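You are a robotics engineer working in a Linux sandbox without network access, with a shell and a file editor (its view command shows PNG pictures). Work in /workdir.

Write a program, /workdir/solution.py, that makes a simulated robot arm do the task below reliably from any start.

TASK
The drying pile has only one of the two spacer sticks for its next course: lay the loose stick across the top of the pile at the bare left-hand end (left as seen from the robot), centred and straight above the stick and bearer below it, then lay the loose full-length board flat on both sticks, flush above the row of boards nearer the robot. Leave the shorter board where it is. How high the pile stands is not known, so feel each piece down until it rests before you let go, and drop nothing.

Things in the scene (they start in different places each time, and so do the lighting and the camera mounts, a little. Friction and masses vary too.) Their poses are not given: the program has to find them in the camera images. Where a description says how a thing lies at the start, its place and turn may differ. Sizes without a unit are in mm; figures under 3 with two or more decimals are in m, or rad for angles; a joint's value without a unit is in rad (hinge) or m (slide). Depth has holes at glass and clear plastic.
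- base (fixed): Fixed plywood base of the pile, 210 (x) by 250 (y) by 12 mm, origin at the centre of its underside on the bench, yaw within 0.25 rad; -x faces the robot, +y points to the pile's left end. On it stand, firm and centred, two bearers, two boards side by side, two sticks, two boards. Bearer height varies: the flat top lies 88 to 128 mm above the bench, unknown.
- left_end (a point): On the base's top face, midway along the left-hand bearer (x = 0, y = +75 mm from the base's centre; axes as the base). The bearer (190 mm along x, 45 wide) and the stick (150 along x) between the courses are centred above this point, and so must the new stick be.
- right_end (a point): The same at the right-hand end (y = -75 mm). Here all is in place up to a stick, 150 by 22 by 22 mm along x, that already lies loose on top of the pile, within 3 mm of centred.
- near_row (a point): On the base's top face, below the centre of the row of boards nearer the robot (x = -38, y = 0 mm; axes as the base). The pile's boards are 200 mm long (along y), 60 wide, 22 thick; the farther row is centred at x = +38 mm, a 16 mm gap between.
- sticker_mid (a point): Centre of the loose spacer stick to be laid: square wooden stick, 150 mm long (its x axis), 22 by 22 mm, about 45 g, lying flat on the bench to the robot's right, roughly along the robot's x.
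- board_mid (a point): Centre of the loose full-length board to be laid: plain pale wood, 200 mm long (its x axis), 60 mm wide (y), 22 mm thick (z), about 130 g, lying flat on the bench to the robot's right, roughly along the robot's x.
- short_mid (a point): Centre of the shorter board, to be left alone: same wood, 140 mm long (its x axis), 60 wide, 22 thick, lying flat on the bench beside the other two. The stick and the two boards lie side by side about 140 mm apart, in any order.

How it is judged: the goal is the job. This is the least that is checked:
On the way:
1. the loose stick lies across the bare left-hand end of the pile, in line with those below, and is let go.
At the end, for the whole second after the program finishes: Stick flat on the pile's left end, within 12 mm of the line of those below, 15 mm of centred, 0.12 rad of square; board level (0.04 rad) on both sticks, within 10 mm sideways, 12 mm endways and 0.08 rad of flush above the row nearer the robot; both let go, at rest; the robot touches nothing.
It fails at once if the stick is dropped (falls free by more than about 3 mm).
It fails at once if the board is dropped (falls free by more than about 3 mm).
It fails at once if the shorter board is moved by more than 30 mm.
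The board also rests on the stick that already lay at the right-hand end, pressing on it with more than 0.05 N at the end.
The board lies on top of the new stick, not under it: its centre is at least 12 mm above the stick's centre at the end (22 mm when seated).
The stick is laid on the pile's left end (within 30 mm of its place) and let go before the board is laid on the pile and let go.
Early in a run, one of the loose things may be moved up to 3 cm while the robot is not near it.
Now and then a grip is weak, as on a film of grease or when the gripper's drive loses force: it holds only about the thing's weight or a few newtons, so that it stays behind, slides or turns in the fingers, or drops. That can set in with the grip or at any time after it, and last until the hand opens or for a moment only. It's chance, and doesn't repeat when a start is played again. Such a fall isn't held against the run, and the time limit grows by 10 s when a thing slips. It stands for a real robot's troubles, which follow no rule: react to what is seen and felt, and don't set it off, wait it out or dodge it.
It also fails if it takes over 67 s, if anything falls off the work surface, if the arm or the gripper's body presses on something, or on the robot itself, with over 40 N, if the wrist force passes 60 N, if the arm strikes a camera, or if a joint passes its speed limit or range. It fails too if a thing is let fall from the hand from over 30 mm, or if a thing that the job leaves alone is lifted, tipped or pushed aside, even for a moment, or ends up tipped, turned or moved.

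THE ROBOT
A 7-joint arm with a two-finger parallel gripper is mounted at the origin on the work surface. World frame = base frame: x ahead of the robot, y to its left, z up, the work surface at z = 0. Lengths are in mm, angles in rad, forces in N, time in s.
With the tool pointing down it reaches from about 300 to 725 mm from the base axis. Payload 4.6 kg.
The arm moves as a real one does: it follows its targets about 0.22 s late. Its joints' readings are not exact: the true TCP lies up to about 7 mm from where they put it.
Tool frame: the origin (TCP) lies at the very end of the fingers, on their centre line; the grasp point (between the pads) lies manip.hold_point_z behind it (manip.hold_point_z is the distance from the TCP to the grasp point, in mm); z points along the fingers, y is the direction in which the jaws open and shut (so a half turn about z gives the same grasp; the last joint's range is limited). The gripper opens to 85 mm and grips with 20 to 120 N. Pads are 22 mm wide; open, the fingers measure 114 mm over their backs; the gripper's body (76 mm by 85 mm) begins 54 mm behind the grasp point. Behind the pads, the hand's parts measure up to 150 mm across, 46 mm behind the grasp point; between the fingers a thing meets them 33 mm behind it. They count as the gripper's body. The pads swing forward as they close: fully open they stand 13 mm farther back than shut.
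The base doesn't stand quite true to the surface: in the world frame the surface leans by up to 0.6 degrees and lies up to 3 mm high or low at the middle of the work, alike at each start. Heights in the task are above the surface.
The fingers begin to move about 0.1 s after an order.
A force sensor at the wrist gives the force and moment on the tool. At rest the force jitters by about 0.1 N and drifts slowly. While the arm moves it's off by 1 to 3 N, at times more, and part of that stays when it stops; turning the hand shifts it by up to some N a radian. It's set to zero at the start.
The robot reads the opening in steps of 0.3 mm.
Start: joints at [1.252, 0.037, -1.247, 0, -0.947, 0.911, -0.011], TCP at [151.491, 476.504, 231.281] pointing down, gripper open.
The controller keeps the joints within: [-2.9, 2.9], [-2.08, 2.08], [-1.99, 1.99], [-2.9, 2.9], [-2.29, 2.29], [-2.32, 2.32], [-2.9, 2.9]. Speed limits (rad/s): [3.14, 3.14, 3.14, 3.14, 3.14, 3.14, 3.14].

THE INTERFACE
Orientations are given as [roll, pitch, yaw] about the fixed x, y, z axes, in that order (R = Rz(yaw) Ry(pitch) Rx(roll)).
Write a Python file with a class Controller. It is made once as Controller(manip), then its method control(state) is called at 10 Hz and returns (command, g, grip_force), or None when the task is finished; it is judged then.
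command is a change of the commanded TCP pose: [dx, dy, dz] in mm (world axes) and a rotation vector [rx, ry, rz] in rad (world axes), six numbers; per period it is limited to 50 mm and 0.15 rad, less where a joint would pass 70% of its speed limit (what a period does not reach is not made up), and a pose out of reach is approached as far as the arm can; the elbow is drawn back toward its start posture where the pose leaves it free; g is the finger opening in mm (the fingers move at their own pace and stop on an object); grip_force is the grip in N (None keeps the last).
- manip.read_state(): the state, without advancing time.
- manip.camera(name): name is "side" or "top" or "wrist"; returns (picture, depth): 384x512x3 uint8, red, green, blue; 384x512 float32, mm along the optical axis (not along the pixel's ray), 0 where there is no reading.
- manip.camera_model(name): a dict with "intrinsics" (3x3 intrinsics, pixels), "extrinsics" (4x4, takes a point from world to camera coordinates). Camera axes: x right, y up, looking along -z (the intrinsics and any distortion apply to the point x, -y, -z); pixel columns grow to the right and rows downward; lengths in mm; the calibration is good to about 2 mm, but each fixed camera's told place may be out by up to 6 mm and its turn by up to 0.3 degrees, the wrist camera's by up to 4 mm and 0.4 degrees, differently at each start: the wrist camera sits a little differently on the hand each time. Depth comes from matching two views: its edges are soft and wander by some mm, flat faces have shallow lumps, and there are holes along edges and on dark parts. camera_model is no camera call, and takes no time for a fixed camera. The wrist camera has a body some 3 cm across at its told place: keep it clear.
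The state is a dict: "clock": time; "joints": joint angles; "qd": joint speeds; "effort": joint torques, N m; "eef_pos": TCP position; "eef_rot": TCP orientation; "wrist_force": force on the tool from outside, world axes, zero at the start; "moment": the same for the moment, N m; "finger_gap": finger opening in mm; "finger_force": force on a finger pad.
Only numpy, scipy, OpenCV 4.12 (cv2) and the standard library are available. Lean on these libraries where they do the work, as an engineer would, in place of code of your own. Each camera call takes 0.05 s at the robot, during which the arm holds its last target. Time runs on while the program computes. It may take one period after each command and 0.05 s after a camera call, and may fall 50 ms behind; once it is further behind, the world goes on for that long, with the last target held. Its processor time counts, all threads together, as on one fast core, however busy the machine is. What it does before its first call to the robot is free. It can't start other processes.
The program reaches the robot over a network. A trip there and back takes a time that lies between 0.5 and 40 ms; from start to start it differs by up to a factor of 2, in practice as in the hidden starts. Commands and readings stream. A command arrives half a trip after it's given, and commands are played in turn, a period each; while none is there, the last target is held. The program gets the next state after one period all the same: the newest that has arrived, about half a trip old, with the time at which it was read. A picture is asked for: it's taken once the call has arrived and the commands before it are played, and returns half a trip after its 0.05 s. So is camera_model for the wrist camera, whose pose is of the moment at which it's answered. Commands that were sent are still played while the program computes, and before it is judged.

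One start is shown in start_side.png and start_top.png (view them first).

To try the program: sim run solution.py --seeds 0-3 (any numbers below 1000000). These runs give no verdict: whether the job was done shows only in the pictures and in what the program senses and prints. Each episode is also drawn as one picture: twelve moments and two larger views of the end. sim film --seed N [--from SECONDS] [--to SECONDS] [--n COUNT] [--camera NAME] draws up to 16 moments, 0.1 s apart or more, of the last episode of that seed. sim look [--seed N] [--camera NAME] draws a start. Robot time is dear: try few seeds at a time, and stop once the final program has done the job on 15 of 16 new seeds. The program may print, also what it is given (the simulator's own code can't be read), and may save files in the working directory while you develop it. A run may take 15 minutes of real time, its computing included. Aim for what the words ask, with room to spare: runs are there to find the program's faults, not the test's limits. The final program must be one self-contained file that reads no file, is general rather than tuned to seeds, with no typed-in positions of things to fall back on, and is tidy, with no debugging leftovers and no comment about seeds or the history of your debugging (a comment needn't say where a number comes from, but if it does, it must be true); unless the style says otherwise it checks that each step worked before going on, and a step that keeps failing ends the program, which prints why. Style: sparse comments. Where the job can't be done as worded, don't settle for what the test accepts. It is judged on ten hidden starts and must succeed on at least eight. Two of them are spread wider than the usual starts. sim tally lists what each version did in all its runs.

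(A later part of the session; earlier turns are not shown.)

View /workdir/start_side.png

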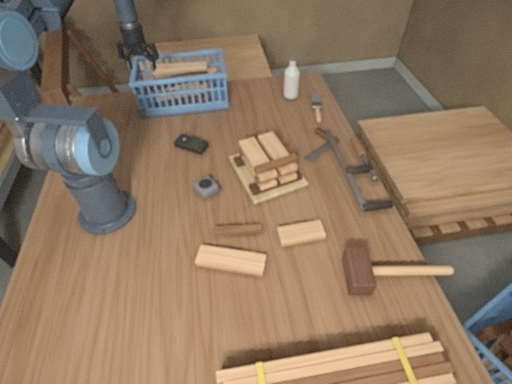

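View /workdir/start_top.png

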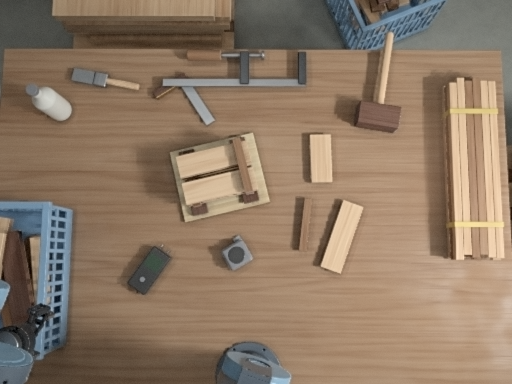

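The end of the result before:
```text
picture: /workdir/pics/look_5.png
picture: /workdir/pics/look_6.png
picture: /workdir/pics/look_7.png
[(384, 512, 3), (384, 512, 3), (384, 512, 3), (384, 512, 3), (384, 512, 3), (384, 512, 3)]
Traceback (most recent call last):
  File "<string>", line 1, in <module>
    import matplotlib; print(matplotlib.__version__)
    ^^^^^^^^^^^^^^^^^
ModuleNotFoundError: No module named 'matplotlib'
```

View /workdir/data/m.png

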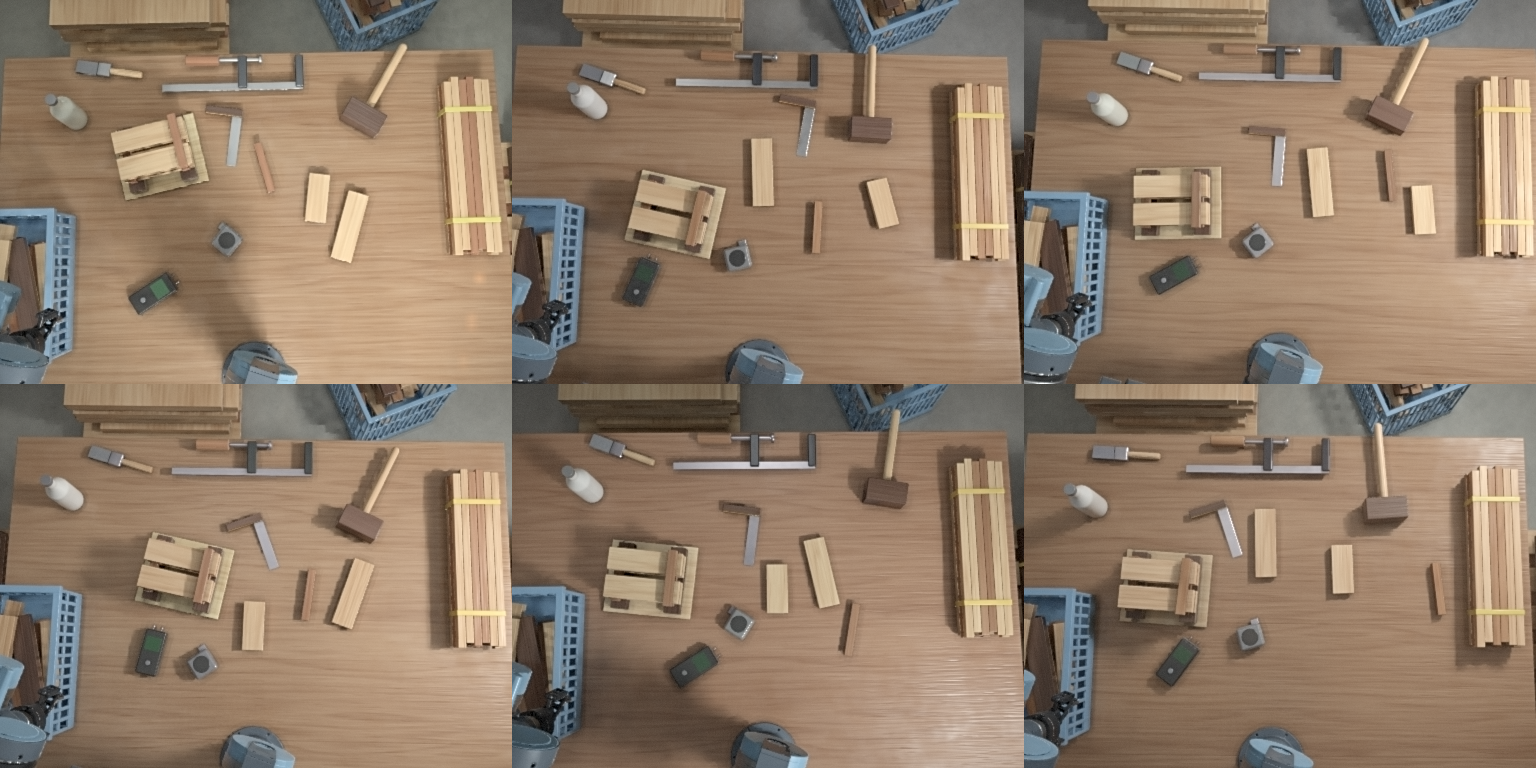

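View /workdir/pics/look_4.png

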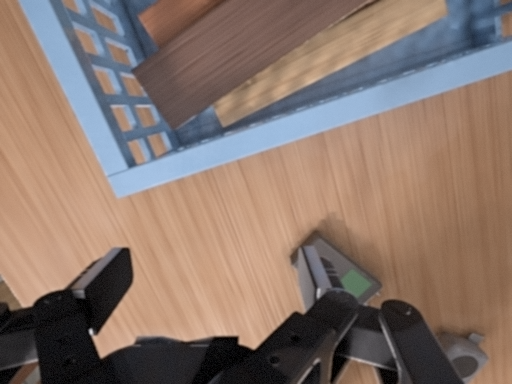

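```bash
cd /workdir; cat > u.py <<'E'
import numpy as np, cv2, pickle, glob
from scipy.spatial.transform import Rotation as Rot
def cloud(dep,m):
    K=m['intrinsics'];T=np.linalg.inv(m['extrinsics'])
    v,u=np.mgrid[:dep.shape[0],:dep.shape[1]]
    p=np.stack([(u-K[0,2])/K[0,0]*dep,-(v-K[1,2])/K[1,1]*dep,-dep],-1)
    P=p@T[:3,:3].T+T[:3,3]; P[dep<=0]=np.nan
    return P
def col(z,a,b):
    c=cv2.applyColorMap(np.clip((np.nan_to_num(z)-a)/(b-a)*255,0,255).astype('u1'),cv2.COLORMAP_TURBO); c[np.isnan(z)]=0; return c
E
python3 -c "
from u import *
d=pickle.load(open(sorted(glob.glob('data/cap*'))[0],'rb'))
o=[]
for n in ('top','side'):
    (im,dep),m=d[n];P=cloud(dep,m);print(np.linalg.inv(m['extrinsics'])[:3,3])
    o.append(np.hstack([col(P[...,2],-15,40),col(P[...,2],0,160)]))
cv2.imwrite('data/m.png',cv2.resize(np.vstack(o),None,fx=1.6,fy=1.6,interpolation=0))
st=d['st'];T=np.eye(4);T[:3,:3]=Rot.from_euler('xyz',st['eef_rot']).as_matrix();T[:3,3]=st['eef_pos']
print(np.round(np.linalg.inv(T)@np.linalg.inv(d['wrist'][1]['extrinsics']),3))
"
```

View /workdir/data/m.png

```text
[ 325.16223661  -24.73329385 1445.74021404]
[ 393.50311841 -776.03203217  897.70802328]
[[ 0.00000e+00  9.57000e-01  2.91000e-01  7.50760e+01]
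 [ 1.00000e+00 -0.00000e+00  0.00000e+00  1.81010e+01]
 [ 1.00000e-03  2.91000e-01 -9.57000e-01 -1.43362e+02]
 [ 0.00000e+00  0.00000e+00  0.00000e+00  1.00000e+00]]
```

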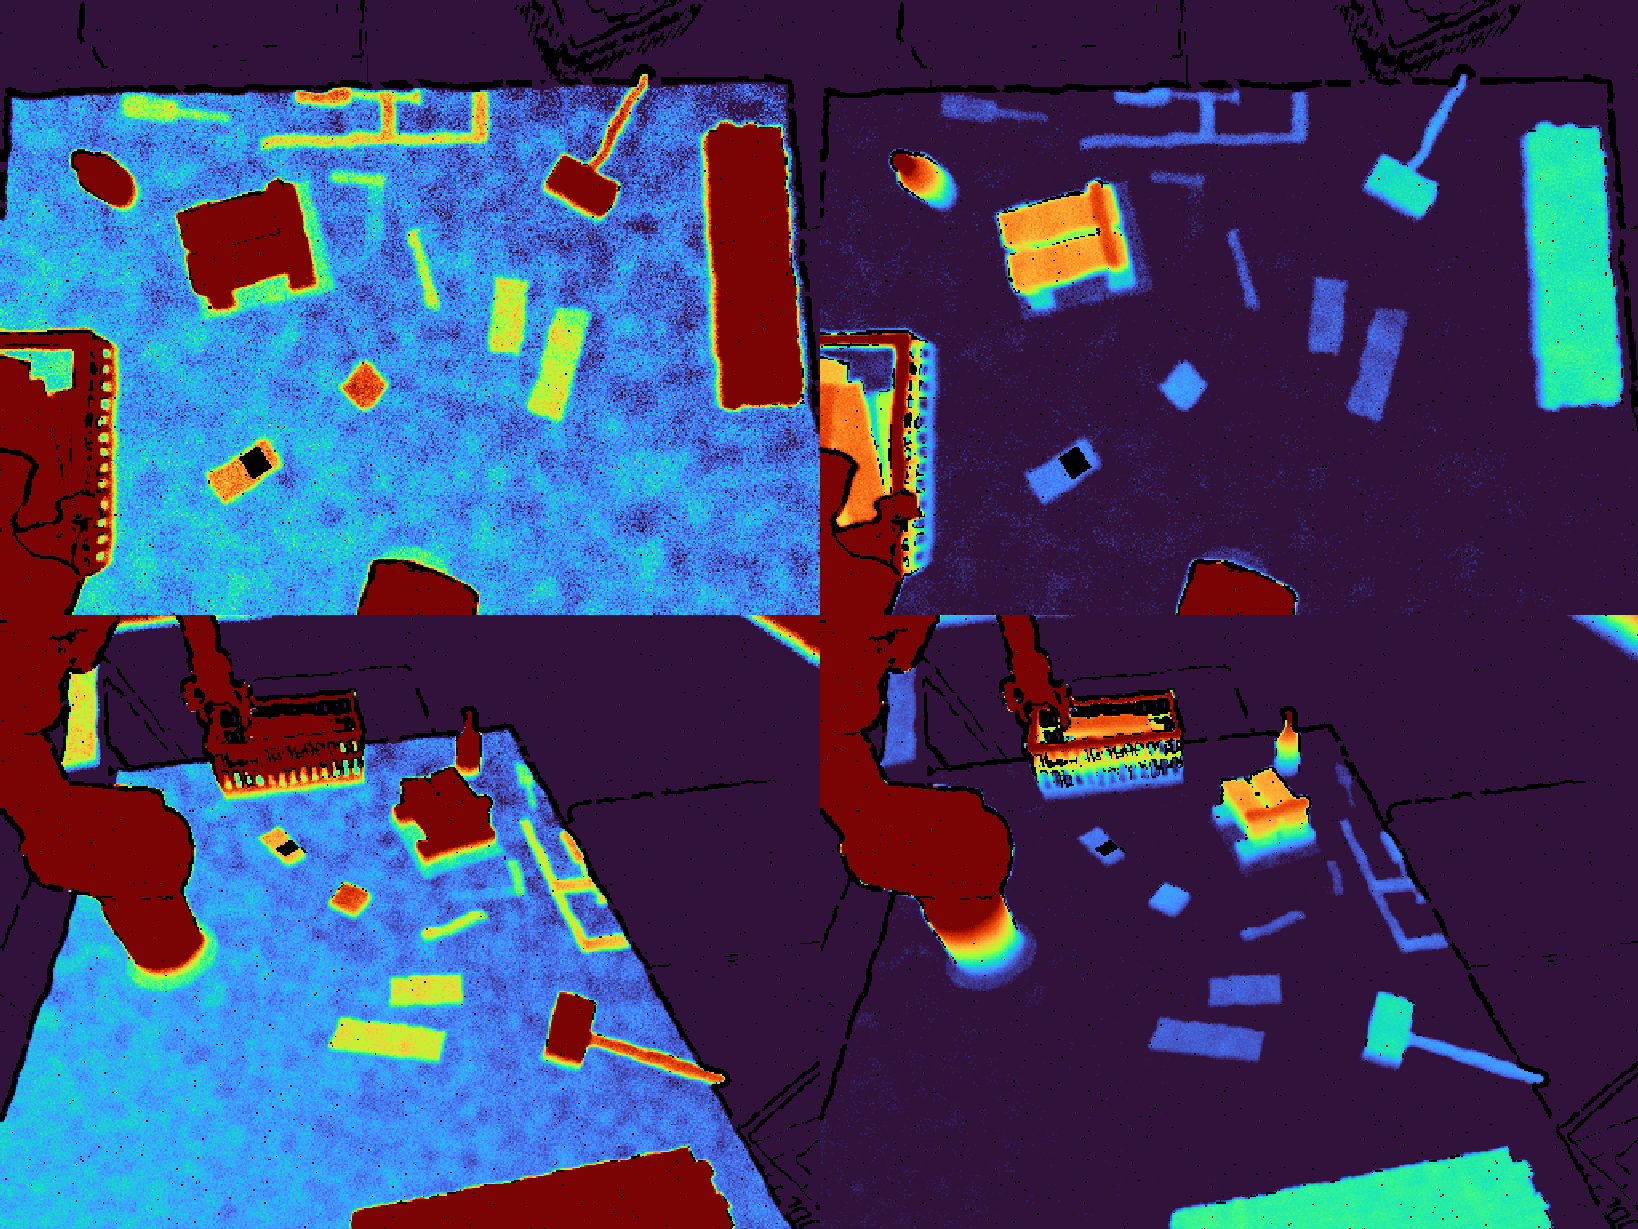

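```bash
cd /workdir; cat > probe.py <<'E'
import numpy as np, cv2, pickle, time, sys
sys.path.insert(0,'/workdir')
from scipy.spatial.transform import Rotation as Rot
def cloud(dep,m):
    K=m['intrinsics'];T=np.linalg.inv(m['extrinsics'])
    v,u=np.mgrid[:dep.shape[0],:dep.shape[1]]
    p=np.stack([(u-K[0,2])/K[0,0]*dep,-(v-K[1,2])/K[1,1]*dep,-dep],-1)
    P=p@T[:3,:3].T+T[:3,3]; P[dep<=0]=np.nan
    return P
def blobs(P,mask):
    n,l,s,_=cv2.connectedComponentsWithStats(cv2.morphologyEx(mask.astype('u1'),cv2.MORPH_OPEN,np.ones((3,3))))
    for i in range(1,n):
        if s[i,4]<100: continue
        q=P[(l==i)&mask]; c,(a,b),t=cv2.minAreaRect(q[:,:2].astype('f4')); t=np.radians(t)
        if a<b: a,b,t=b,a,t+np.pi/2
        yield np.array(c),a,b,(t+np.pi/2)%np.pi-np.pi/2,np.median(q[:,2])
def down(y): return Rot.from_euler('xyz',[np.pi,0,y])
class Controller:
    def __init__(s,m):
        s.m=m; s.gen=None; s.g=85; s.f=40; s.log=[]; s.pics={}
    def control(s,st):
        s.st=st
        if s.gen is None:
            s.p=st['eef_pos'].copy(); s.R=Rot.from_euler('xyz',st['eef_rot']); s.gen=s.run()
        c=next(s.gen,None)
        s.log.append((st,s.p.copy()))
        if c is None:
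            pickle.dump((s.log,s.pics),open('/workdir/data/probe_%d.pkl'%int(time.time()*1000),'wb')); return None
        return c,s.g,s.f
    def step(s,p,R):
        c=np.r_[p-s.p,(R*s.R.inv()).as_rotvec()]; s.p=p.copy(); s.R=R; return c
    def wait(s,n):
        for _ in range(n): yield np.zeros(6)
    def go(s,p,yaw,v=250,settle=5):
        p=np.array(p,float);p0=s.p.copy();R0=s.R;r=(down(yaw)*R0.inv()).as_rotvec()
        n=int(max(np.linalg.norm(p-p0)/v*10,np.linalg.norm(r)/.08,3))+1
        for i in range(1,n+1):
            a=.5-.5*np.cos(np.pi*i/n)
            yield s.step(p0+a*(p-p0),Rot.from_rotvec(a*r)*R0)
        yield from s.wait(settle)
        print('%.1f'%s.st['clock'],'err',np.round(s.st['eef_pos']-s.p,1),np.round(s.st['joints'],2),np.round(s.st['wrist_force'],1))
    def snap(s,k,n='wrist'):
        im,d=s.m.camera(n);m=s.m.camera_model(n);s.pics[k]=(im,d,m,s.st);return cloud(d,m)
    def feel(s,yaw,v):
        for i in range(60):
            yield s.step(s.p-[0,0,v/10],s.R)
            if i==3: f0=s.st['wrist_force'][2]
            if i>3 and s.st['wrist_force'][2]-f0>4: break
        yield from s.wait(8)
    def run(s):
        P=s.snap('top','top'); s.snap('side','side')
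        ok=(P[...,0]>250)&(P[...,0]<800)&(abs(P[...,1])<600)
        z=P[...,2]
        pile=min(blobs(P,ok&(z>70)),key=lambda b:abs(b[1]-200)+abs(b[2]-145))
        B=list(blobs(P,ok&(z>9)))
        stick=min(B,key=lambda b:abs(b[1]-150)+abs(b[2]-22));board=min(B,key=lambda b:abs(b[1]-200)+abs(b[2]-60))
        print(pile,stick,board)
        py=pile[3]%np.pi-np.pi/2
        u=lambda a:np.array([np.cos(a),np.sin(a)])
        yield from s.go([*(pile[0]-40*u(py)),pile[4]+150],py); s.snap('pile0')
        for nm,b,loc,yaw,dz in(('stick',stick,(0,75),py,0),('board',board,(-38,0),py+np.pi/2,22)):
            yield from s.go([*(b[0]-40*u(b[3])),200],b[3]); P=s.snap(nm)
            near=np.linalg.norm(P[...,:2]-b[0],axis=-1)<140
            z0=np.median(P[near][:,2])
            c=min(blobs(P,near&(P[...,2]>z0+11)&(P[...,2]<z0+40)),key=lambda q:np.linalg.norm(q[0]-b[0]));print(c,z0)
            yield from s.go([*c[0],z0+60],c[3],settle=3); s.snap(nm+'_pre')
            yield from s.go([*c[0],z0+7],c[3],v=100)
            s.g=0; yield from s.wait(12); s.snap(nm+'_grip')
            yield from s.go([*c[0],200],c[3]); s.snap(nm+'_held')
            t=pile[0]+loc[0]*u(py)+loc[1]*u(py+np.pi/2)
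            yield from s.go([*t,200],yaw); s.snap(nm+'_over')
            yield from s.go([*t,pile[4]+dz+25],yaw); s.snap(nm+'_low')
            yield from s.feel(yaw,10); s.snap(nm+'_rest')
            s.g=85; yield from s.wait(8)
            yield from s.go([*t,220],yaw,settle=0)
            yield from s.go([*(pile[0]-40*u(py+np.pi/2)),pile[4]+170],py+np.pi/2); s.snap(nm+'_done')
E
sim run probe.py --seeds 0
```

```text
seed 0: stopped at 22.77 s: the program stopped with an error, or used up its computing time (22.77 s)
  peaks (forces smoothed over 0.04 s; joint_speed as a share of its limit): {'wrist_N': 40.53, 'joint_speed': 0.41}
  printed:
    Traceback (most recent call last):
      File "/workdir/probe.py", line 25, in control
        c=next(s.gen,None)
      File "/workdir/probe.py", line 65, in run
        c=min(blobs(P,near&(P[...,2]>z0+11)&(P[...,2]<z0+40)),key=lambda q:np.linalg.norm(q[0]-b[0]));print(c,z0)
    ValueError: min() iterable argument is empty
    (array([593.23803711, 329.27255249]), 213.6852569580078, 159.78794860839844, np.float64(1.3250591293202874), np.float64(108.83505288917786)) (array([ 552.8973999 , -177.63478088]), 155.76504516601562, 24.733129501342773, np.float64(-0.19131030743471378), np.float64(17.84255345909537)) (array([ 418.09927368, -318.08792114]), 205.11178588867188, 66.68985748291016, np.float64(-0.34154774664157195), np.float64(19.41058210731478))
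    2.5 err [-0.3  0.3  0.3] [ 0.54  0.55 -0.66 -0.   -0.66  1.26  0.79] [ 3.3 -5.  -0.3]
    5.2 err [0.1 0.4 0.2] [-0.33  0.16 -1.2  -0.   -0.87  0.91 -0.14] [ 3.5 -4.9  0. ]
    (array([ 563.79620361, -169.02264404]), 151.9116668701172, 23.759859085083008, np.float64(-0.21483121302423935), np.float64(25.613135125878614)) 5.445453086343889
    6.1 err [-1.4 -0.1  3.8] [-0.3   0.35 -1.27 -0.   -0.75  0.77 -0.09] [ 3.5 -4.7 -0.1]
    7.3 err [0.2 0.1 0.6] [-0.3   0.4  -1.33 -0.   -0.72  0.69 -0.09] [ 3.8 -4.7  0.1]
    9.9 err [-0.   0.2 -0.7] [-0.3   0.32 -1.04  0.   -0.8   0.98 -0.09] [ 3.6 -5.  -0.8]
    12.7 err [ 0.  -0.1  0.5] [ 0.57  0.89 -0.38 -0.   -0.44  1.43  0.82] [ 3.5 -5.1 -0.6]
    13.7 err [0.2 0.2 1. ] [ 0.57  0.85 -0.55 -0.   -0.47  1.27  0.82] [ 3.8 -5.  -0.5]
    17.0 err [  0.4   0.5 -51.1] [ 0.57  0.88 -0.45 -0.   -0.47  1.35  0.82] [ 3.3 -5.4  1.4]
    19.5 err [0.1 0.2 0.1] [ 0.45  0.57 -0.61  0.   -0.62  1.34 -0.87] [-0.4  0.2 -0.1]
    22.7 err [0.3 0.6 0.2] [-0.69 -0.01 -1.36  0.   -0.95  0.85 -0.35] [ 3.6 -5.1 -0. ]
seed 0 drawn, picture: /workdir/pics/film_3_0.png
1 run
```

View /workdir/pics/film_3_0.png

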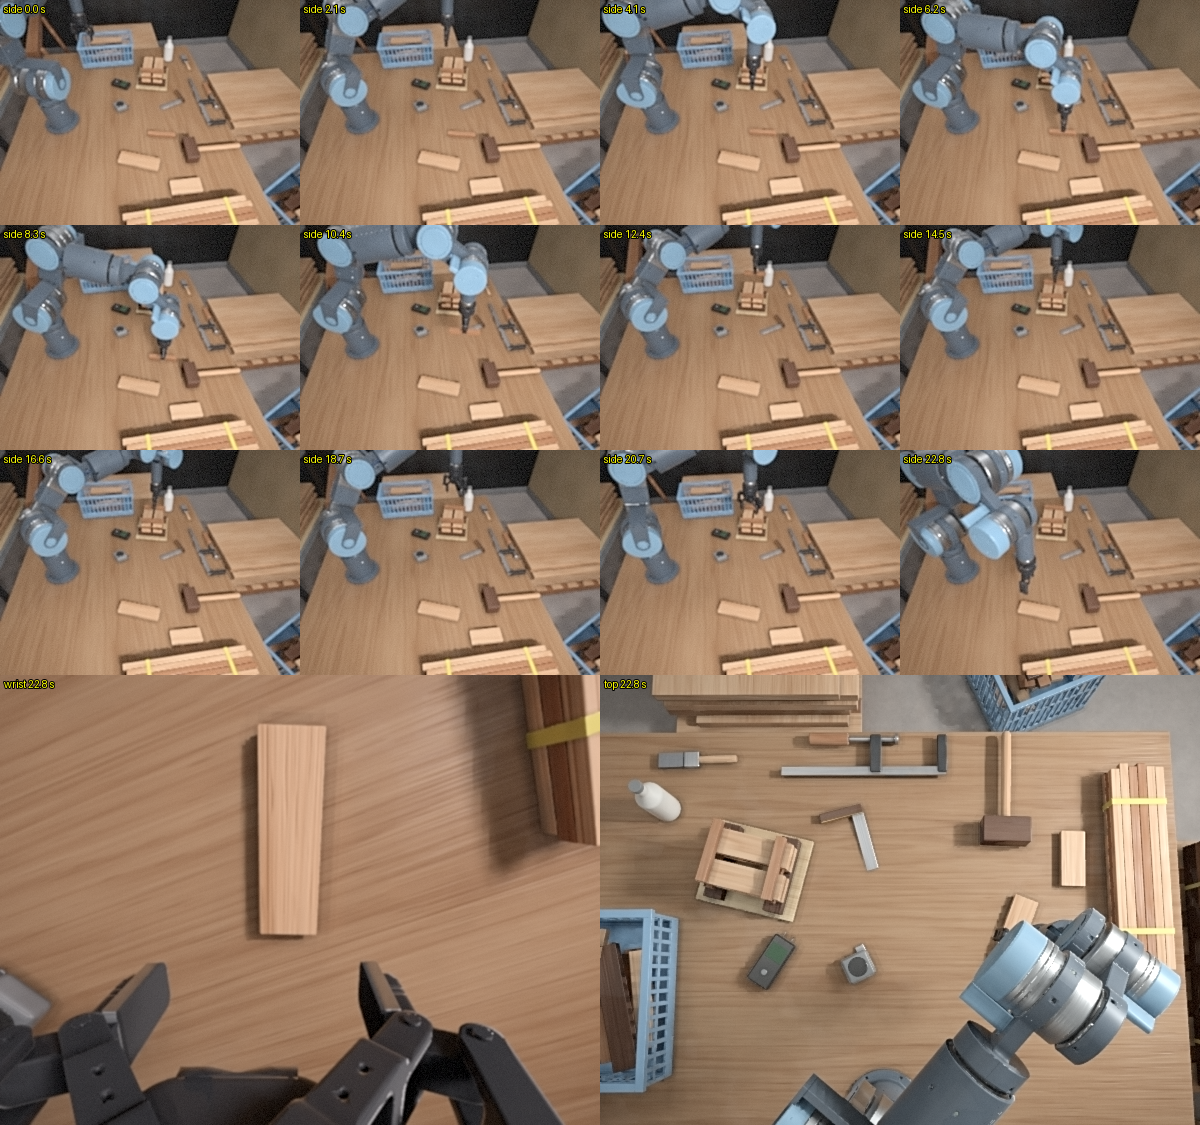

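```bash
cd /workdir; sed -i 's/axis=-1)<140$/axis=-1)<140; near\&=P[...,2]<60/; s/s.feel(yaw,10)/s.feel(yaw,5)/; s/pile\[4\]+dz+25/pile[4]+dz+22/;s/range(60)/range(90)/' probe.py; sim run probe.py --seeds 1-2; ls data
```

```text
seed 1: ran (36.49 s)
  peaks (forces smoothed over 0.04 s; joint_speed as a share of its limit): {'wrist_N': 26.39, 'joint_speed': 0.42}
  printed:
    (array([634.59759521, 286.3420105 ]), 207.89508056640625, 166.99378967285156, np.float64(-1.3422438919785669), np.float64(113.62655340823676)) (array([ 495.51580811, -181.60055542]), 133.54727172851562, 58.076385498046875, np.float64(-0.0964093609380674), np.float64(15.87221026687132)) (array([ 398.37384033, -266.86691284]), 178.60972595214844, 63.224674224853516, np.float64(-0.3142193196415608), np.float64(15.404409726580525))
    2.6 err [-0.3  0.4  0.3] [ 0.43  0.58 -0.62 -0.   -0.64  1.3   0.2 ] [-3.1 -0.  -0. ]
    5.2 err [0.1 0.4 0.3] [-0.38 -0.   -1.35 -0.   -0.95  0.84 -0.29] [-3.9  0.3 -0.1]
    (array([ 501.28875732, -192.64587402]), 145.0485382080078, 62.54433822631836, np.float64(-0.1131513231308503), np.float64(26.37914329722642)) 5.181782604865134
    6.1 err [-1.3  0.2  3.5] [-0.38  0.19 -1.44 -0.   -0.82  0.69 -0.26] [-3.7  0.4 -0.3]
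    7.3 err [0.2 0.1 0.5] [-0.38  0.24 -1.5   0.   -0.78  0.61 -0.26] [-3.7  0.1  0. ]
    9.8 err [ 0.   0.2 -0.6] [-0.38  0.15 -1.21  0.   -0.88  0.9  -0.26] [-3.9  0.2 -0.7]
    12.7 err [-0.1 -0.1  0.3] [ 0.52  0.8  -0.49  0.   -0.51  1.34  0.29] [-3.1 -0.4 -0.5]
    13.7 err [0.2 0.2 0.9] [ 0.52  0.77 -0.64 -0.   -0.53  1.2   0.29] [-2.9 -0.3 -0.7]
    16.6 err [  0.3   0.2 -44. ] [ 0.52  0.79 -0.54 -0.   -0.53  1.28  0.29] [-2.8  0.2 -0.2]
    19.1 err [0.2 0.2 0.5] [ 0.36  0.75 -0.4   0.   -0.48  1.51 -1.44] [ 1.2  1.1 -0.1]
    22.3 err [-0.   0.8 -0.3] [-0.63 -0.16 -1.49  0.   -1.01  0.81 -0.31] [-4.2  0.7  0.2]
    (array([ 416.48745728, -284.16192627]), 205.10118103027344, 62.85074996948242, np.float64(-0.29629371550229155), np.float64(26.93916808470331)) 5.258064661561434
    23.3 err [-1.6  0.6  3.7] [-0.61  0.08 -1.55  0.   -0.85  0.66 -0.31] [-4.5  0.9  0.2]
    24.4 err [0.1 0.  0.5] [-0.61  0.14 -1.61  0.   -0.81  0.58 -0.31] [-4.1  0.6 -0. ]
    27.0 err [ 0.   0.2 -0.5] [-0.61  0.04 -1.31  0.   -0.93  0.86 -0.31] [-4.   0.4 -1.4]
    30.3 err [-0.  -0.2  0.2] [ 0.43  0.56 -0.77  0.   -0.66  1.15 -1.37] [ 0.8  1.1 -1.4]
    31.2 err [0.4 0.3 0.7] [ 0.43  0.56 -0.86  0.   -0.66  1.06 -1.37] [ 1.1  1.4 -1.2]
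    34.2 err [  0.2   0.2 -33.1] [ 0.43  0.56 -0.79  0.   -0.67  1.12 -1.37] [0.5 0.5 0.5]
    35.1 err [-0.6  0.8 -0.4] [ 0.36  0.76 -0.38  0.   -0.51  1.49 -1.44] [ 0.9  1.2 -0.2]
seed 2: ran (36.8 s)
  peaks (forces smoothed over 0.04 s; joint_speed as a share of its limit): {'wrist_N': 28.69, 'joint_speed': 0.42}
  printed:
    (array([451.89477539, 252.20303345]), 208.61268615722656, 152.40240478515625, np.float64(1.355175087033285), np.float64(97.28688526783071)) (array([ 420.94909668, -162.99099731]), 154.72769165039062, 28.769664764404297, np.float64(-0.02466886117740419), np.float64(19.086257512919587)) (array([580.02453613,   0.865242  ]), 213.0227813720703, 65.4530029296875, np.float64(0.050055348561232726), np.float64(21.88547515215123))
    2.5 err [-0.2  0.4  0.2] [ 0.55  0.01 -1.24 -0.   -0.97  0.93  0.77] [-1.4 -0.4  0. ]
    4.9 err [0.  0.3 0.2] [-0.41 -0.23 -1.54 -0.   -1.08  0.76 -0.39] [-1.1 -0.6 -0.1]
    (array([ 415.33908081, -167.91751099]), 152.58712768554688, 23.267345428466797, np.float64(-0.04673781134061805), np.float64(23.6257795391127)) 2.203309057246372
    5.8 err [-0.8  0.1  4.1] [-0.4  -0.09 -1.71  0.   -0.95  0.57 -0.35] [-1.1 -0.5 -0.1]
    7.0 err [0.2 0.1 0.5] [-0.4  -0.03 -1.78  0.   -0.89  0.49 -0.35] [-1.  -0.5  0.1]
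    9.6 err [ 0.   0.2 -0.5] [-0.4  -0.13 -1.46  0.   -1.02  0.8  -0.35] [-1.  -0.6 -0.5]
    12.1 err [ 0.  -0.4  0.2] [ 0.6   0.25 -1.1  -0.   -0.83  0.96  0.81] [-1.2 -0.8 -0.6]
    13.1 err [0.3 0.2 1.2] [ 0.6   0.27 -1.25 -0.   -0.81  0.82  0.81] [-1.4 -0.4 -0.4]
    17.0 err [  1.    0.7 -44.2] [ 0.6   0.26 -1.15 -0.   -0.83  0.91  0.81] [-0.2 -0.5  0.7]
    19.5 err [0.  0.1 0.2] [ 0.44  0.03 -1.18  0.   -0.96  0.97 -0.92] [0.3 0.2 0. ]
    21.8 err [0.1 0.6 0.2] [-0.01  0.16 -1.2   0.   -0.88  0.91 -0.06] [-1.3 -0.7  0.2]
    (array([584.76556396,  23.62308502]), 204.78274536132812, 63.35225296020508, np.float64(0.05598438154677887), np.float64(23.943303479808435)) 2.7548778951528448
    22.8 err [-1.2 -0.7  3.9] [ 0.03  0.34 -1.28 -0.   -0.76  0.76 -0.03] [-1.3 -0.7 -0.1]
    23.9 err [0.2 0.1 0.6] [ 0.03  0.39 -1.34 -0.   -0.72  0.68 -0.02] [-1.3 -0.9  0.4]
    26.5 err [-0.   0.1 -0.7] [ 0.03  0.3  -1.05 -0.   -0.81  0.98 -0.02] [-1.  -0.7 -1.7]
    28.7 err [ 0.3 -0.2  0.2] [ 0.55  0.   -1.34  0.   -0.96  0.84 -0.81] [ 0.3  0.  -1.4]
    29.7 err [0.1 0.2 0.9] [ 0.55  0.01 -1.46  0.   -0.94  0.74 -0.81] [-0.2  0.  -1.4]
    34.5 err [  0.6   0.5 -48.4] [ 0.55  0.   -1.4   0.   -0.94  0.79 -0.81] [-0.3  1.   0.1]
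    35.4 err [-0.2  0.7 -0.4] [ 0.44  0.02 -1.18  0.   -0.96  0.97 -0.92] [-0.1  0.2  0.1]
seed 1 drawn, picture: /workdir/pics/film_5_1.png
seed 2 drawn, picture: /workdir/pics/film_5_2.png
2 run
cap_1799216813473.pkl
cap_1799216814707.pkl
m.png
probe_1799217097762.pkl
probe_1799217101327.pkl
```

```bash
cd /workdir; python3 -c "
from u import *
for j,f in enumerate(sorted(glob.glob('data/probe*'))):
  log,pics=pickle.load(open(f,'rb'))
  print(list(pics))
  o=[]
  for k in ('pile0','stick','stick_held','stick_low','stick_done','board_held','board_low','board_done'):
    im,dep,m,st=pics[k];P=cloud(dep,m)
    z=st['eef_pos'][2]
    a,b=(-10,40) if k=='stick' else (z-40,z+30) if k.endswith('held') else (60,170)
    o.append(np.hstack([im[...,::-1],col(P[...,2],a,b)]))
  cv2.imwrite('data/m%d.png'%j,np.vstack([np.hstack(o[i:i+2]) for i in range(0,8,2)]))
  if j==1:
    for st,p in log:
      if 13<st['clock']<17 or 29.5<st['clock']<34.5 or 7<st['clock']<9 or 24<st['clock']<26: print('%.2f z %.1f cmd %.1f'%(st['clock'],st['eef_pos'][2],p[2]),np.round(st['wrist_force'],1),np.round(st['moment'],2),'%.1f %.1f'%(st['finger_gap'],st['finger_force']))
"
```

View /workdir/data/m1.png

```text
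['top', 'side', 'pile0', 'stick', 'stick_pre', 'stick_grip', 'stick_held', 'stick_over', 'stick_low', 'stick_rest', 'stick_done', 'board', 'board_pre', 'board_grip', 'board_held', 'board_over', 'board_low', 'board_rest', 'board_done']
['top', 'side', 'pile0', 'stick', 'stick_pre', 'stick_grip', 'stick_held', 'stick_over', 'stick_low', 'stick_rest', 'stick_done', 'board', 'board_pre', 'board_grip', 'board_held', 'board_over', 'board_low', 'board_rest', 'board_done']
7.10 z 9.6 cmd 9.2 [-1.3 -0.6  0.1] [-0.01 -0.   -0.01] 84.9 0.0
7.20 z 9.5 cmd 9.2 [-1.1 -0.9  0.2] [-0.02 -0.02 -0.01] 74.0 0.0
7.30 z 9.4 cmd 9.2 [-1.1 -0.6  0.1] [-0.02  0.   -0.01] 59.8 0.0
7.40 z 9.4 cmd 9.2 [-1.4 -0.7  0.3] [-0.01 -0.01 -0.02] 44.9 0.0
7.50 z 9.4 cmd 9.2 [-1.3 -0.7  0.3] [-0.01 -0.01 -0.03] 29.1 0.0
7.60 z 9.5 cmd 9.2 [-4.4 -0.9 16.1] [-0.14  0.59 -0.01] 21.1 38.9
7.70 z 9.5 cmd 9.2 [-4.9 -0.6 16.3] [-0.11  0.73 -0.01] 21.1 38.9
7.80 z 9.5 cmd 9.2 [-5.  -0.9 16.4] [-0.11  0.73  0.01] 21.1 38.9
7.90 z 9.5 cmd 9.2 [-5.4 -0.8 14.6] [-0.11  0.75 -0.01] 21.1 38.8
8.00 z 9.5 cmd 9.2 [-4.9 -0.9 13.7] [-0.11  0.75 -0.01] 21.1 38.7
8.10 z 9.5 cmd 9.2 [-5.1 -1.  12.9] [-0.11  0.76  0.  ] 21.1 38.6
8.20 z 9.5 cmd 16.5 [-5.  -0.8 12. ] [-0.12  0.76 -0.  ] 21.1 38.6
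8.37 z 9.3 cmd 37.1 [-1.4 -0.5 -0.1] [-0.03 -0.01 -0.02] 21.9 6.0
8.47 z 10.9 cmd 68.1 [-0.6 -1.1 -1.2] [-0.03 -0.01 -0.02] 21.9 3.4
8.57 z 20.3 cmd 104.6 [-0.8 -0.9 -2.2] [-0.01 -0.02 -0.01] 20.6 44.0
8.67 z 39.6 cmd 141.1 [-0.8 -0.2 -1.7] [-0.01 -0.01 -0.01] 20.6 44.0
8.77 z 67.0 cmd 172.1 [-1.1 -0.7 -1.8] [-0.   -0.03 -0.01] 20.6 44.0
8.87 z 99.5 cmd 192.7 [-1.4 -0.8 -0.2] [-0.   -0.01 -0.02] 20.6 44.0
8.97 z 132.6 cmd 200.0 [-1.6 -0.9 -0.7] [-0.01 -0.02 -0.01] 20.6 44.0
13.09 z 120.5 cmd 118.8 [-1.4 -0.4 -0.4] [-0.   -0.01 -0.01] 20.6 44.0
13.26 z 119.8 cmd 118.3 [-1.4 -0.4 -0.2] [-0.01 -0.01 -0.03] 20.6 44.0
13.36 z 119.5 cmd 117.8 [-1.3 -0.7 -0.3] [-0.01 -0.02 -0.02] 20.6 44.0
13.46 z 119.1 cmd 117.3 [-1.4 -0.8 -0.3] [-0.   -0.02 -0.01] 20.6 44.0
13.56 z 118.6 cmd 116.8 [-1.4 -0.7 -0.3] [ 0.   -0.   -0.02] 20.6 44.0
13.66 z 118.1 cmd 116.3 [-1.3 -0.5 -0.3] [-0.   -0.02 -0.03] 20.6 44.0
13.76 z 117.6 cmd 115.8 [-1.3 -0.7 -0.4] [ 0.01 -0.03 -0.02] 20.6 44.0
13.86 z 117.1 cmd 115.3 [-1.2 -0.8 -0.6] [-0.    0.   -0.02] 20.6 44.0
13.96 z 116.6 cmd 114.8 [-1.2 -0.2 -0.3] [-0.01 -0.01 -0.02] 20.6 44.0
14.06 z 116.1 cmd 114.3 [-1.3 -0.8 -0.3] [-0.   -0.01 -0.02] 20.6 44.0
14.16 z 115.6 cmd 113.8 [-1.1 -0.6 -0.2] [ 0.   -0.01 -0.01] 20.6 44.0
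14.26 z 115.1 cmd 113.3 [-1.3 -0.5 -0.3] [ 0.   -0.01 -0.02] 20.6 44.0
14.36 z 114.6 cmd 112.8 [-1.3 -0.7 -0.2] [-0.02 -0.02 -0.02] 20.6 44.0
14.46 z 114.1 cmd 112.3 [-1.3 -0.3 -0.3] [-0.01 -0.01 -0.01] 20.6 44.0
14.56 z 113.6 cmd 111.8 [-1.2 -0.6 -0.6] [ 0.   -0.01 -0.01] 20.6 44.0
14.66 z 113.1 cmd 111.3 [-1.1 -0.2 -0.2] [-0.01 -0.01 -0.02] 20.6 44.0
14.76 z 112.6 cmd 110.8 [-1.3 -1.2  2.7] [-0.09  0.   -0.01] 20.6 44.4
14.86 z 112.5 cmd 110.8 [-3.8 -3.3 11.7] [-0.53  0.48 -0.03] 20.6 45.4
14.96 z 112.5 cmd 110.8 [-5.8 -5.3 19.4] [-0.87  0.86 -0.01] 20.6 46.2
15.06 z 112.4 cmd 110.8 [-7.  -3.6 22.2] [-0.52  1.09 -0.01] 20.6 46.5
15.16 z 112.4 cmd 110.8 [-7.9 -2.8 23.5] [-0.39  1.25 -0.01] 20.6 46.7
15.26 z 112.4 cmd 110.8 [-8.1 -2.7 23.6] [-0.33  1.28 -0.02] 20.6 46.7
15.36 z 112.4 cmd 110.8 [-8.  -2.6 23.7] [-0.3   1.29 -0.02] 20.6 46.7
15.46 z 112.4 cmd 110.8 [-8.  -2.5 23.5] [-0.33  1.32 -0.02] 20.6 46.7
15.56 z 112.4 cmd 110.8 [-8.3 -2.7 23.6] [-0.32  1.32 -0.  ] 20.6 46.7
15.66 z 112.4 cmd 110.8 [-8.1 -2.7 23.6] [-0.32  1.32 -0.03] 20.6 46.7
15.82 z 112.4 cmd 110.8 [-8.4 -2.9 24. ] [-0.38  1.41 -0.01] 20.6 46.7
15.93 z 111.3 cmd 110.8 [-1.3 -0.6  0.5] [ 0.   -0.01 -0.02] 32.6 0.0
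16.02 z 110.9 cmd 110.8 [-1.5 -0.7  0.4] [-0.01 -0.02 -0.02] 47.5 0.0
16.12 z 110.9 cmd 110.8 [-1.3 -0.5  0.1] [-0.01 -0.02 -0.02] 62.2 0.0
16.23 z 110.9 cmd 110.8 [-1.6 -0.5  0.5] [ 0.   -0.01 -0.01] 76.1 0.0
16.32 z 110.9 cmd 110.8 [-1.2 -0.5  0.3] [ 0.   -0.02 -0.01] 84.9 0.0
16.43 z 110.9 cmd 110.8 [-1.2 -0.4  0.5] [-0.   -0.02 -0.02] 84.9 0.0
16.52 z 110.9 cmd 121.2 [-1.4 -0.5  0.3] [-0.01 -0.01 -0.02] 84.9 0.0
16.62 z 110.9 cmd 148.5 [-1.5 -0.4  0.2] [-0.01 -0.02 -0.03] 84.9 0.0
16.73 z 113.3 cmd 182.3 [-1.9 -1.1 -1.4] [-0.01 -0.03 -0.01] 84.9 0.0
16.82 z 125.9 cmd 209.6 [-2.1 -0.8 -0.8] [-0.01 -0.02 -0.02] 84.9 0.0
16.93 z 148.9 cmd 220.0 [-1.6 -1.   0.6] [-0.   -0.01 -0.01] 84.9 0.0
24.02 z 10.1 cmd 9.8 [-1.1 -0.7  0.3] [-0.01  0.   -0.01] 84.9 0.0
24.12 z 10.1 cmd 9.8 [-1.  -0.7  0.3] [-0.02 -0.01 -0.01] 74.0 0.0
24.22 z 10.0 cmd 9.8 [-1.4 -1.5  3.9] [-0.43 -0.01 -0.03] 59.8 2.2
24.32 z 10.3 cmd 9.8 [-4.8 -2.1 19.4] [-0.27  0.73 -0.03] 58.7 39.6
24.42 z 10.3 cmd 9.8 [-4.8 -2.2 19.6] [-0.27  0.73 -0.03] 58.7 39.6
24.52 z 10.3 cmd 9.8 [-4.8 -2.  19.5] [-0.26  0.72 -0.01] 58.7 39.6
24.62 z 10.3 cmd 9.8 [-4.8 -2.  19.5] [-0.27  0.72 -0.04] 58.7 39.6
24.72 z 10.3 cmd 9.8 [-4.7 -2.  19.6] [-0.27  0.72 -0.02] 58.7 39.6
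24.82 z 10.3 cmd 9.8 [-4.8 -2.  19.5] [-0.26  0.72 -0.02] 58.7 39.6
24.92 z 10.3 cmd 9.8 [-4.7 -2.1 19.3] [-0.27  0.72 -0.02] 58.7 39.6
25.02 z 10.3 cmd 9.8 [-4.8 -2.  19.6] [-0.28  0.72 -0.02] 58.7 39.6
25.12 z 10.3 cmd 17.0 [-4.8 -2.  19.4] [-0.27  0.72 -0.04] 58.7 39.6
25.28 z 10.3 cmd 37.6 [-5.1 -2.1 16.6] [-0.28  0.78 -0.03] 58.7 39.4
25.38 z 11.2 cmd 68.5 [-1.1 -0.9 -2.9] [ 0.   -0.03 -0.02] 58.7 43.2
25.48 z 20.2 cmd 104.9 [-2.  -1.  -2.9] [-0.02  0.   -0.02] 58.7 43.2
25.58 z 39.6 cmd 141.3 [-1.1 -0.7 -2.2] [-0.01 -0.02 -0.02] 58.7 43.2
25.68 z 67.2 cmd 172.1 [-1.  -0.4 -1.2] [-0.   -0.02 -0.02] 58.7 43.2
25.78 z 99.7 cmd 192.8 [-0.9 -0.4 -1.9] [-0.   -0.02 -0.02] 58.7 43.2
25.88 z 132.8 cmd 200.0 [-0.  -0.8 -1.8] [ 0.   -0.03 -0.02] 58.7 43.2
25.98 z 161.7 cmd 200.0 [-1.  -1.3 -1.2] [-0.01 -0.01 -0.02] 58.7 43.2
29.51 z 144.3 cmd 141.3 [ 0.1  0.2 -1.6] [-0.01 -0.    0.  ] 58.7 43.3
29.61 z 142.8 cmd 141.3 [-0.  -0.  -1.6] [-0.   -0.01  0.01] 58.7 43.3
29.71 z 142.1 cmd 140.8 [-0.2  0.  -1.4] [-0.01 -0.01  0.01] 58.7 43.3
29.88 z 141.7 cmd 140.3 [-0.1 -0.3 -1.5] [-0.01  0.   -0.  ] 58.7 43.3
29.98 z 141.4 cmd 139.8 [-0.3 -0.2 -1.4] [-0.01 -0.02 -0.01] 58.7 43.3
30.07 z 141.0 cmd 139.3 [ 0.  -0.3 -1.7] [-0.   -0.01 -0.01] 58.7 43.3
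30.18 z 140.6 cmd 138.8 [-0.1  0.2 -1.5] [ 0.   -0.01  0.  ] 58.7 43.3
30.27 z 140.1 cmd 138.3 [-0.1 -0.2 -1.4] [-0.01 -0.02 -0.  ] 58.7 43.3
30.38 z 139.6 cmd 137.8 [-0.   0.1 -1.7] [-0.   -0.01 -0.  ] 58.7 43.3
30.48 z 139.1 cmd 137.3 [-0.1 -0.1 -1.5] [-0.   -0.01 -0.  ] 58.7 43.3
30.57 z 138.6 cmd 136.8 [ 0.1 -0.2 -1.5] [ 0.01 -0.02  0.  ] 58.7 43.3
30.68 z 138.1 cmd 136.3 [-0.1  0.2 -1.5] [-0.01 -0.01 -0.  ] 58.7 43.3
30.77 z 137.6 cmd 135.8 [-0.2  0.  -1.5] [-0.   -0.01 -0.  ] 58.7 43.3
30.88 z 137.1 cmd 135.3 [-0.   0.  -1.5] [-0.   -0.02 -0.  ] 58.7 43.3
30.98 z 136.6 cmd 134.8 [-0.1  0.1 -1.6] [-0.01 -0.    0.  ] 58.7 43.3
31.07 z 136.1 cmd 134.3 [ 0.1 -0.1 -1.7] [-0.01 -0.    0.01] 58.7 43.3
31.18 z 135.6 cmd 133.8 [-0.2 -0.  -1.6] [-0.01 -0.02  0.  ] 58.7 43.3
31.27 z 135.1 cmd 133.3 [ 0.2 -0.1 -1.7] [ 0.   -0.01 -0.01] 58.7 43.3
31.38 z 134.6 cmd 132.8 [ 0.1 -0.  -1.3] [-0.01 -0.01  0.01] 58.7 43.3
31.48 z 134.1 cmd 132.3 [-0.1  0.2 -1.6] [-0.   -0.01  0.  ] 58.7 43.3
31.57 z 133.6 cmd 131.8 [ 0.  -0.3 -1.8] [-0.   -0.02 -0.01] 58.7 43.3
31.68 z 133.1 cmd 131.3 [-0.   0.1 -1.3] [ 0. -0. -0.] 58.7 43.3
31.77 z 132.6 cmd 130.8 [ 0.2 -0.  -1.8] [-0.   -0.01  0.  ] 58.7 43.3
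31.88 z 132.1 cmd 130.3 [-0.2 -0.  -1.9] [-0.02 -0.01 -0.  ] 58.7 43.3
31.98 z 131.6 cmd 129.8 [ 0.1  0.  -1.8] [-0.01 -0.01  0.  ] 58.7 43.3
32.08 z 131.1 cmd 129.3 [ 0.   0.1 -1.6] [-0.01 -0.01 -0.  ] 58.7 43.3
32.17 z 130.6 cmd 128.8 [-0.2  0.2 -1.7] [-0.   -0.01  0.01] 58.7 43.3
32.27 z 130.1 cmd 128.3 [ 0.   0.1 -1.7] [-0.   -0.02  0.01] 58.7 43.3
32.38 z 129.6 cmd 127.8 [-0.1  0.4 -1.4] [-0.01 -0.   -0.  ] 58.7 43.3
32.48 z 129.3 cmd 127.8 [-2.3 -0.6  7.8] [-0.23  0.25 -0.01] 58.7 44.2
32.58 z 129.2 cmd 127.8 [-5.2 -2.  17. ] [-0.51  0.65 -0.02] 58.7 45.2
32.67 z 129.2 cmd 127.8 [-5.9 -2.1 20.9] [-0.56  0.76 -0.06] 58.7 45.5
32.77 z 129.2 cmd 127.8 [-6.8 -2.5 23.5] [-0.63  0.87 -0.05] 58.7 45.8
32.88 z 129.2 cmd 127.8 [-7.3 -3.  24.4] [-0.69  0.94 -0.05] 58.7 45.9
32.98 z 129.2 cmd 127.8 [-7.8 -2.8 25.3] [-0.75  1.02 -0.06] 58.7 46.0
33.08 z 129.2 cmd 127.8 [-7.9 -3.3 26.2] [-0.78  1.08 -0.05] 58.7 46.1
33.17 z 129.2 cmd 127.8 [-8.3 -3.4 26.6] [-0.82  1.12 -0.05] 58.7 46.1
33.27 z 129.2 cmd 127.8 [-8.5 -3.6 27.1] [-0.85  1.19 -0.05] 58.7 46.2
33.44 z 129.1 cmd 127.8 [-8.2 -3.4 27. ] [-0.8   1.15 -0.05] 58.7 46.2
33.54 z 128.2 cmd 127.8 [-0.3  0.2 -0.1] [-0.01  0.   -0.01] 70.2 0.0
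33.64 z 128.0 cmd 127.8 [0.1 0.3 0.3] [-0.01 -0.01  0.01] 83.6 0.0
33.74 z 128.0 cmd 127.8 [-0.4  0.   0.3] [-0.01 -0.    0.  ] 84.9 0.0
33.84 z 127.9 cmd 127.8 [-0.2 -0.   0. ] [-0.01 -0.    0.01] 84.9 0.0
33.94 z 127.9 cmd 127.8 [ 0.1 -0.1 -0. ] [-0.01 -0.   -0.01] 84.9 0.0
34.04 z 127.9 cmd 127.8 [0.1 0.2 0.2] [-0.01 -0.   -0.  ] 84.9 0.0
34.14 z 127.9 cmd 141.3 [-0.   0.1  0.1] [-0.01 -0.01 -0.  ] 84.9 0.0
34.24 z 127.9 cmd 173.9 [0.5 0.1 0.1] [ 0.01 -0.02 -0.  ] 84.9 0.0
34.34 z 131.5 cmd 206.5 [-0.2  0.1 -0.9] [-0.01 -0.   -0.01] 84.9 0.0
34.44 z 146.9 cmd 220.0 [-0.7  0.  -0.9] [-0.01  0.01  0.  ] 84.9 0.0
```

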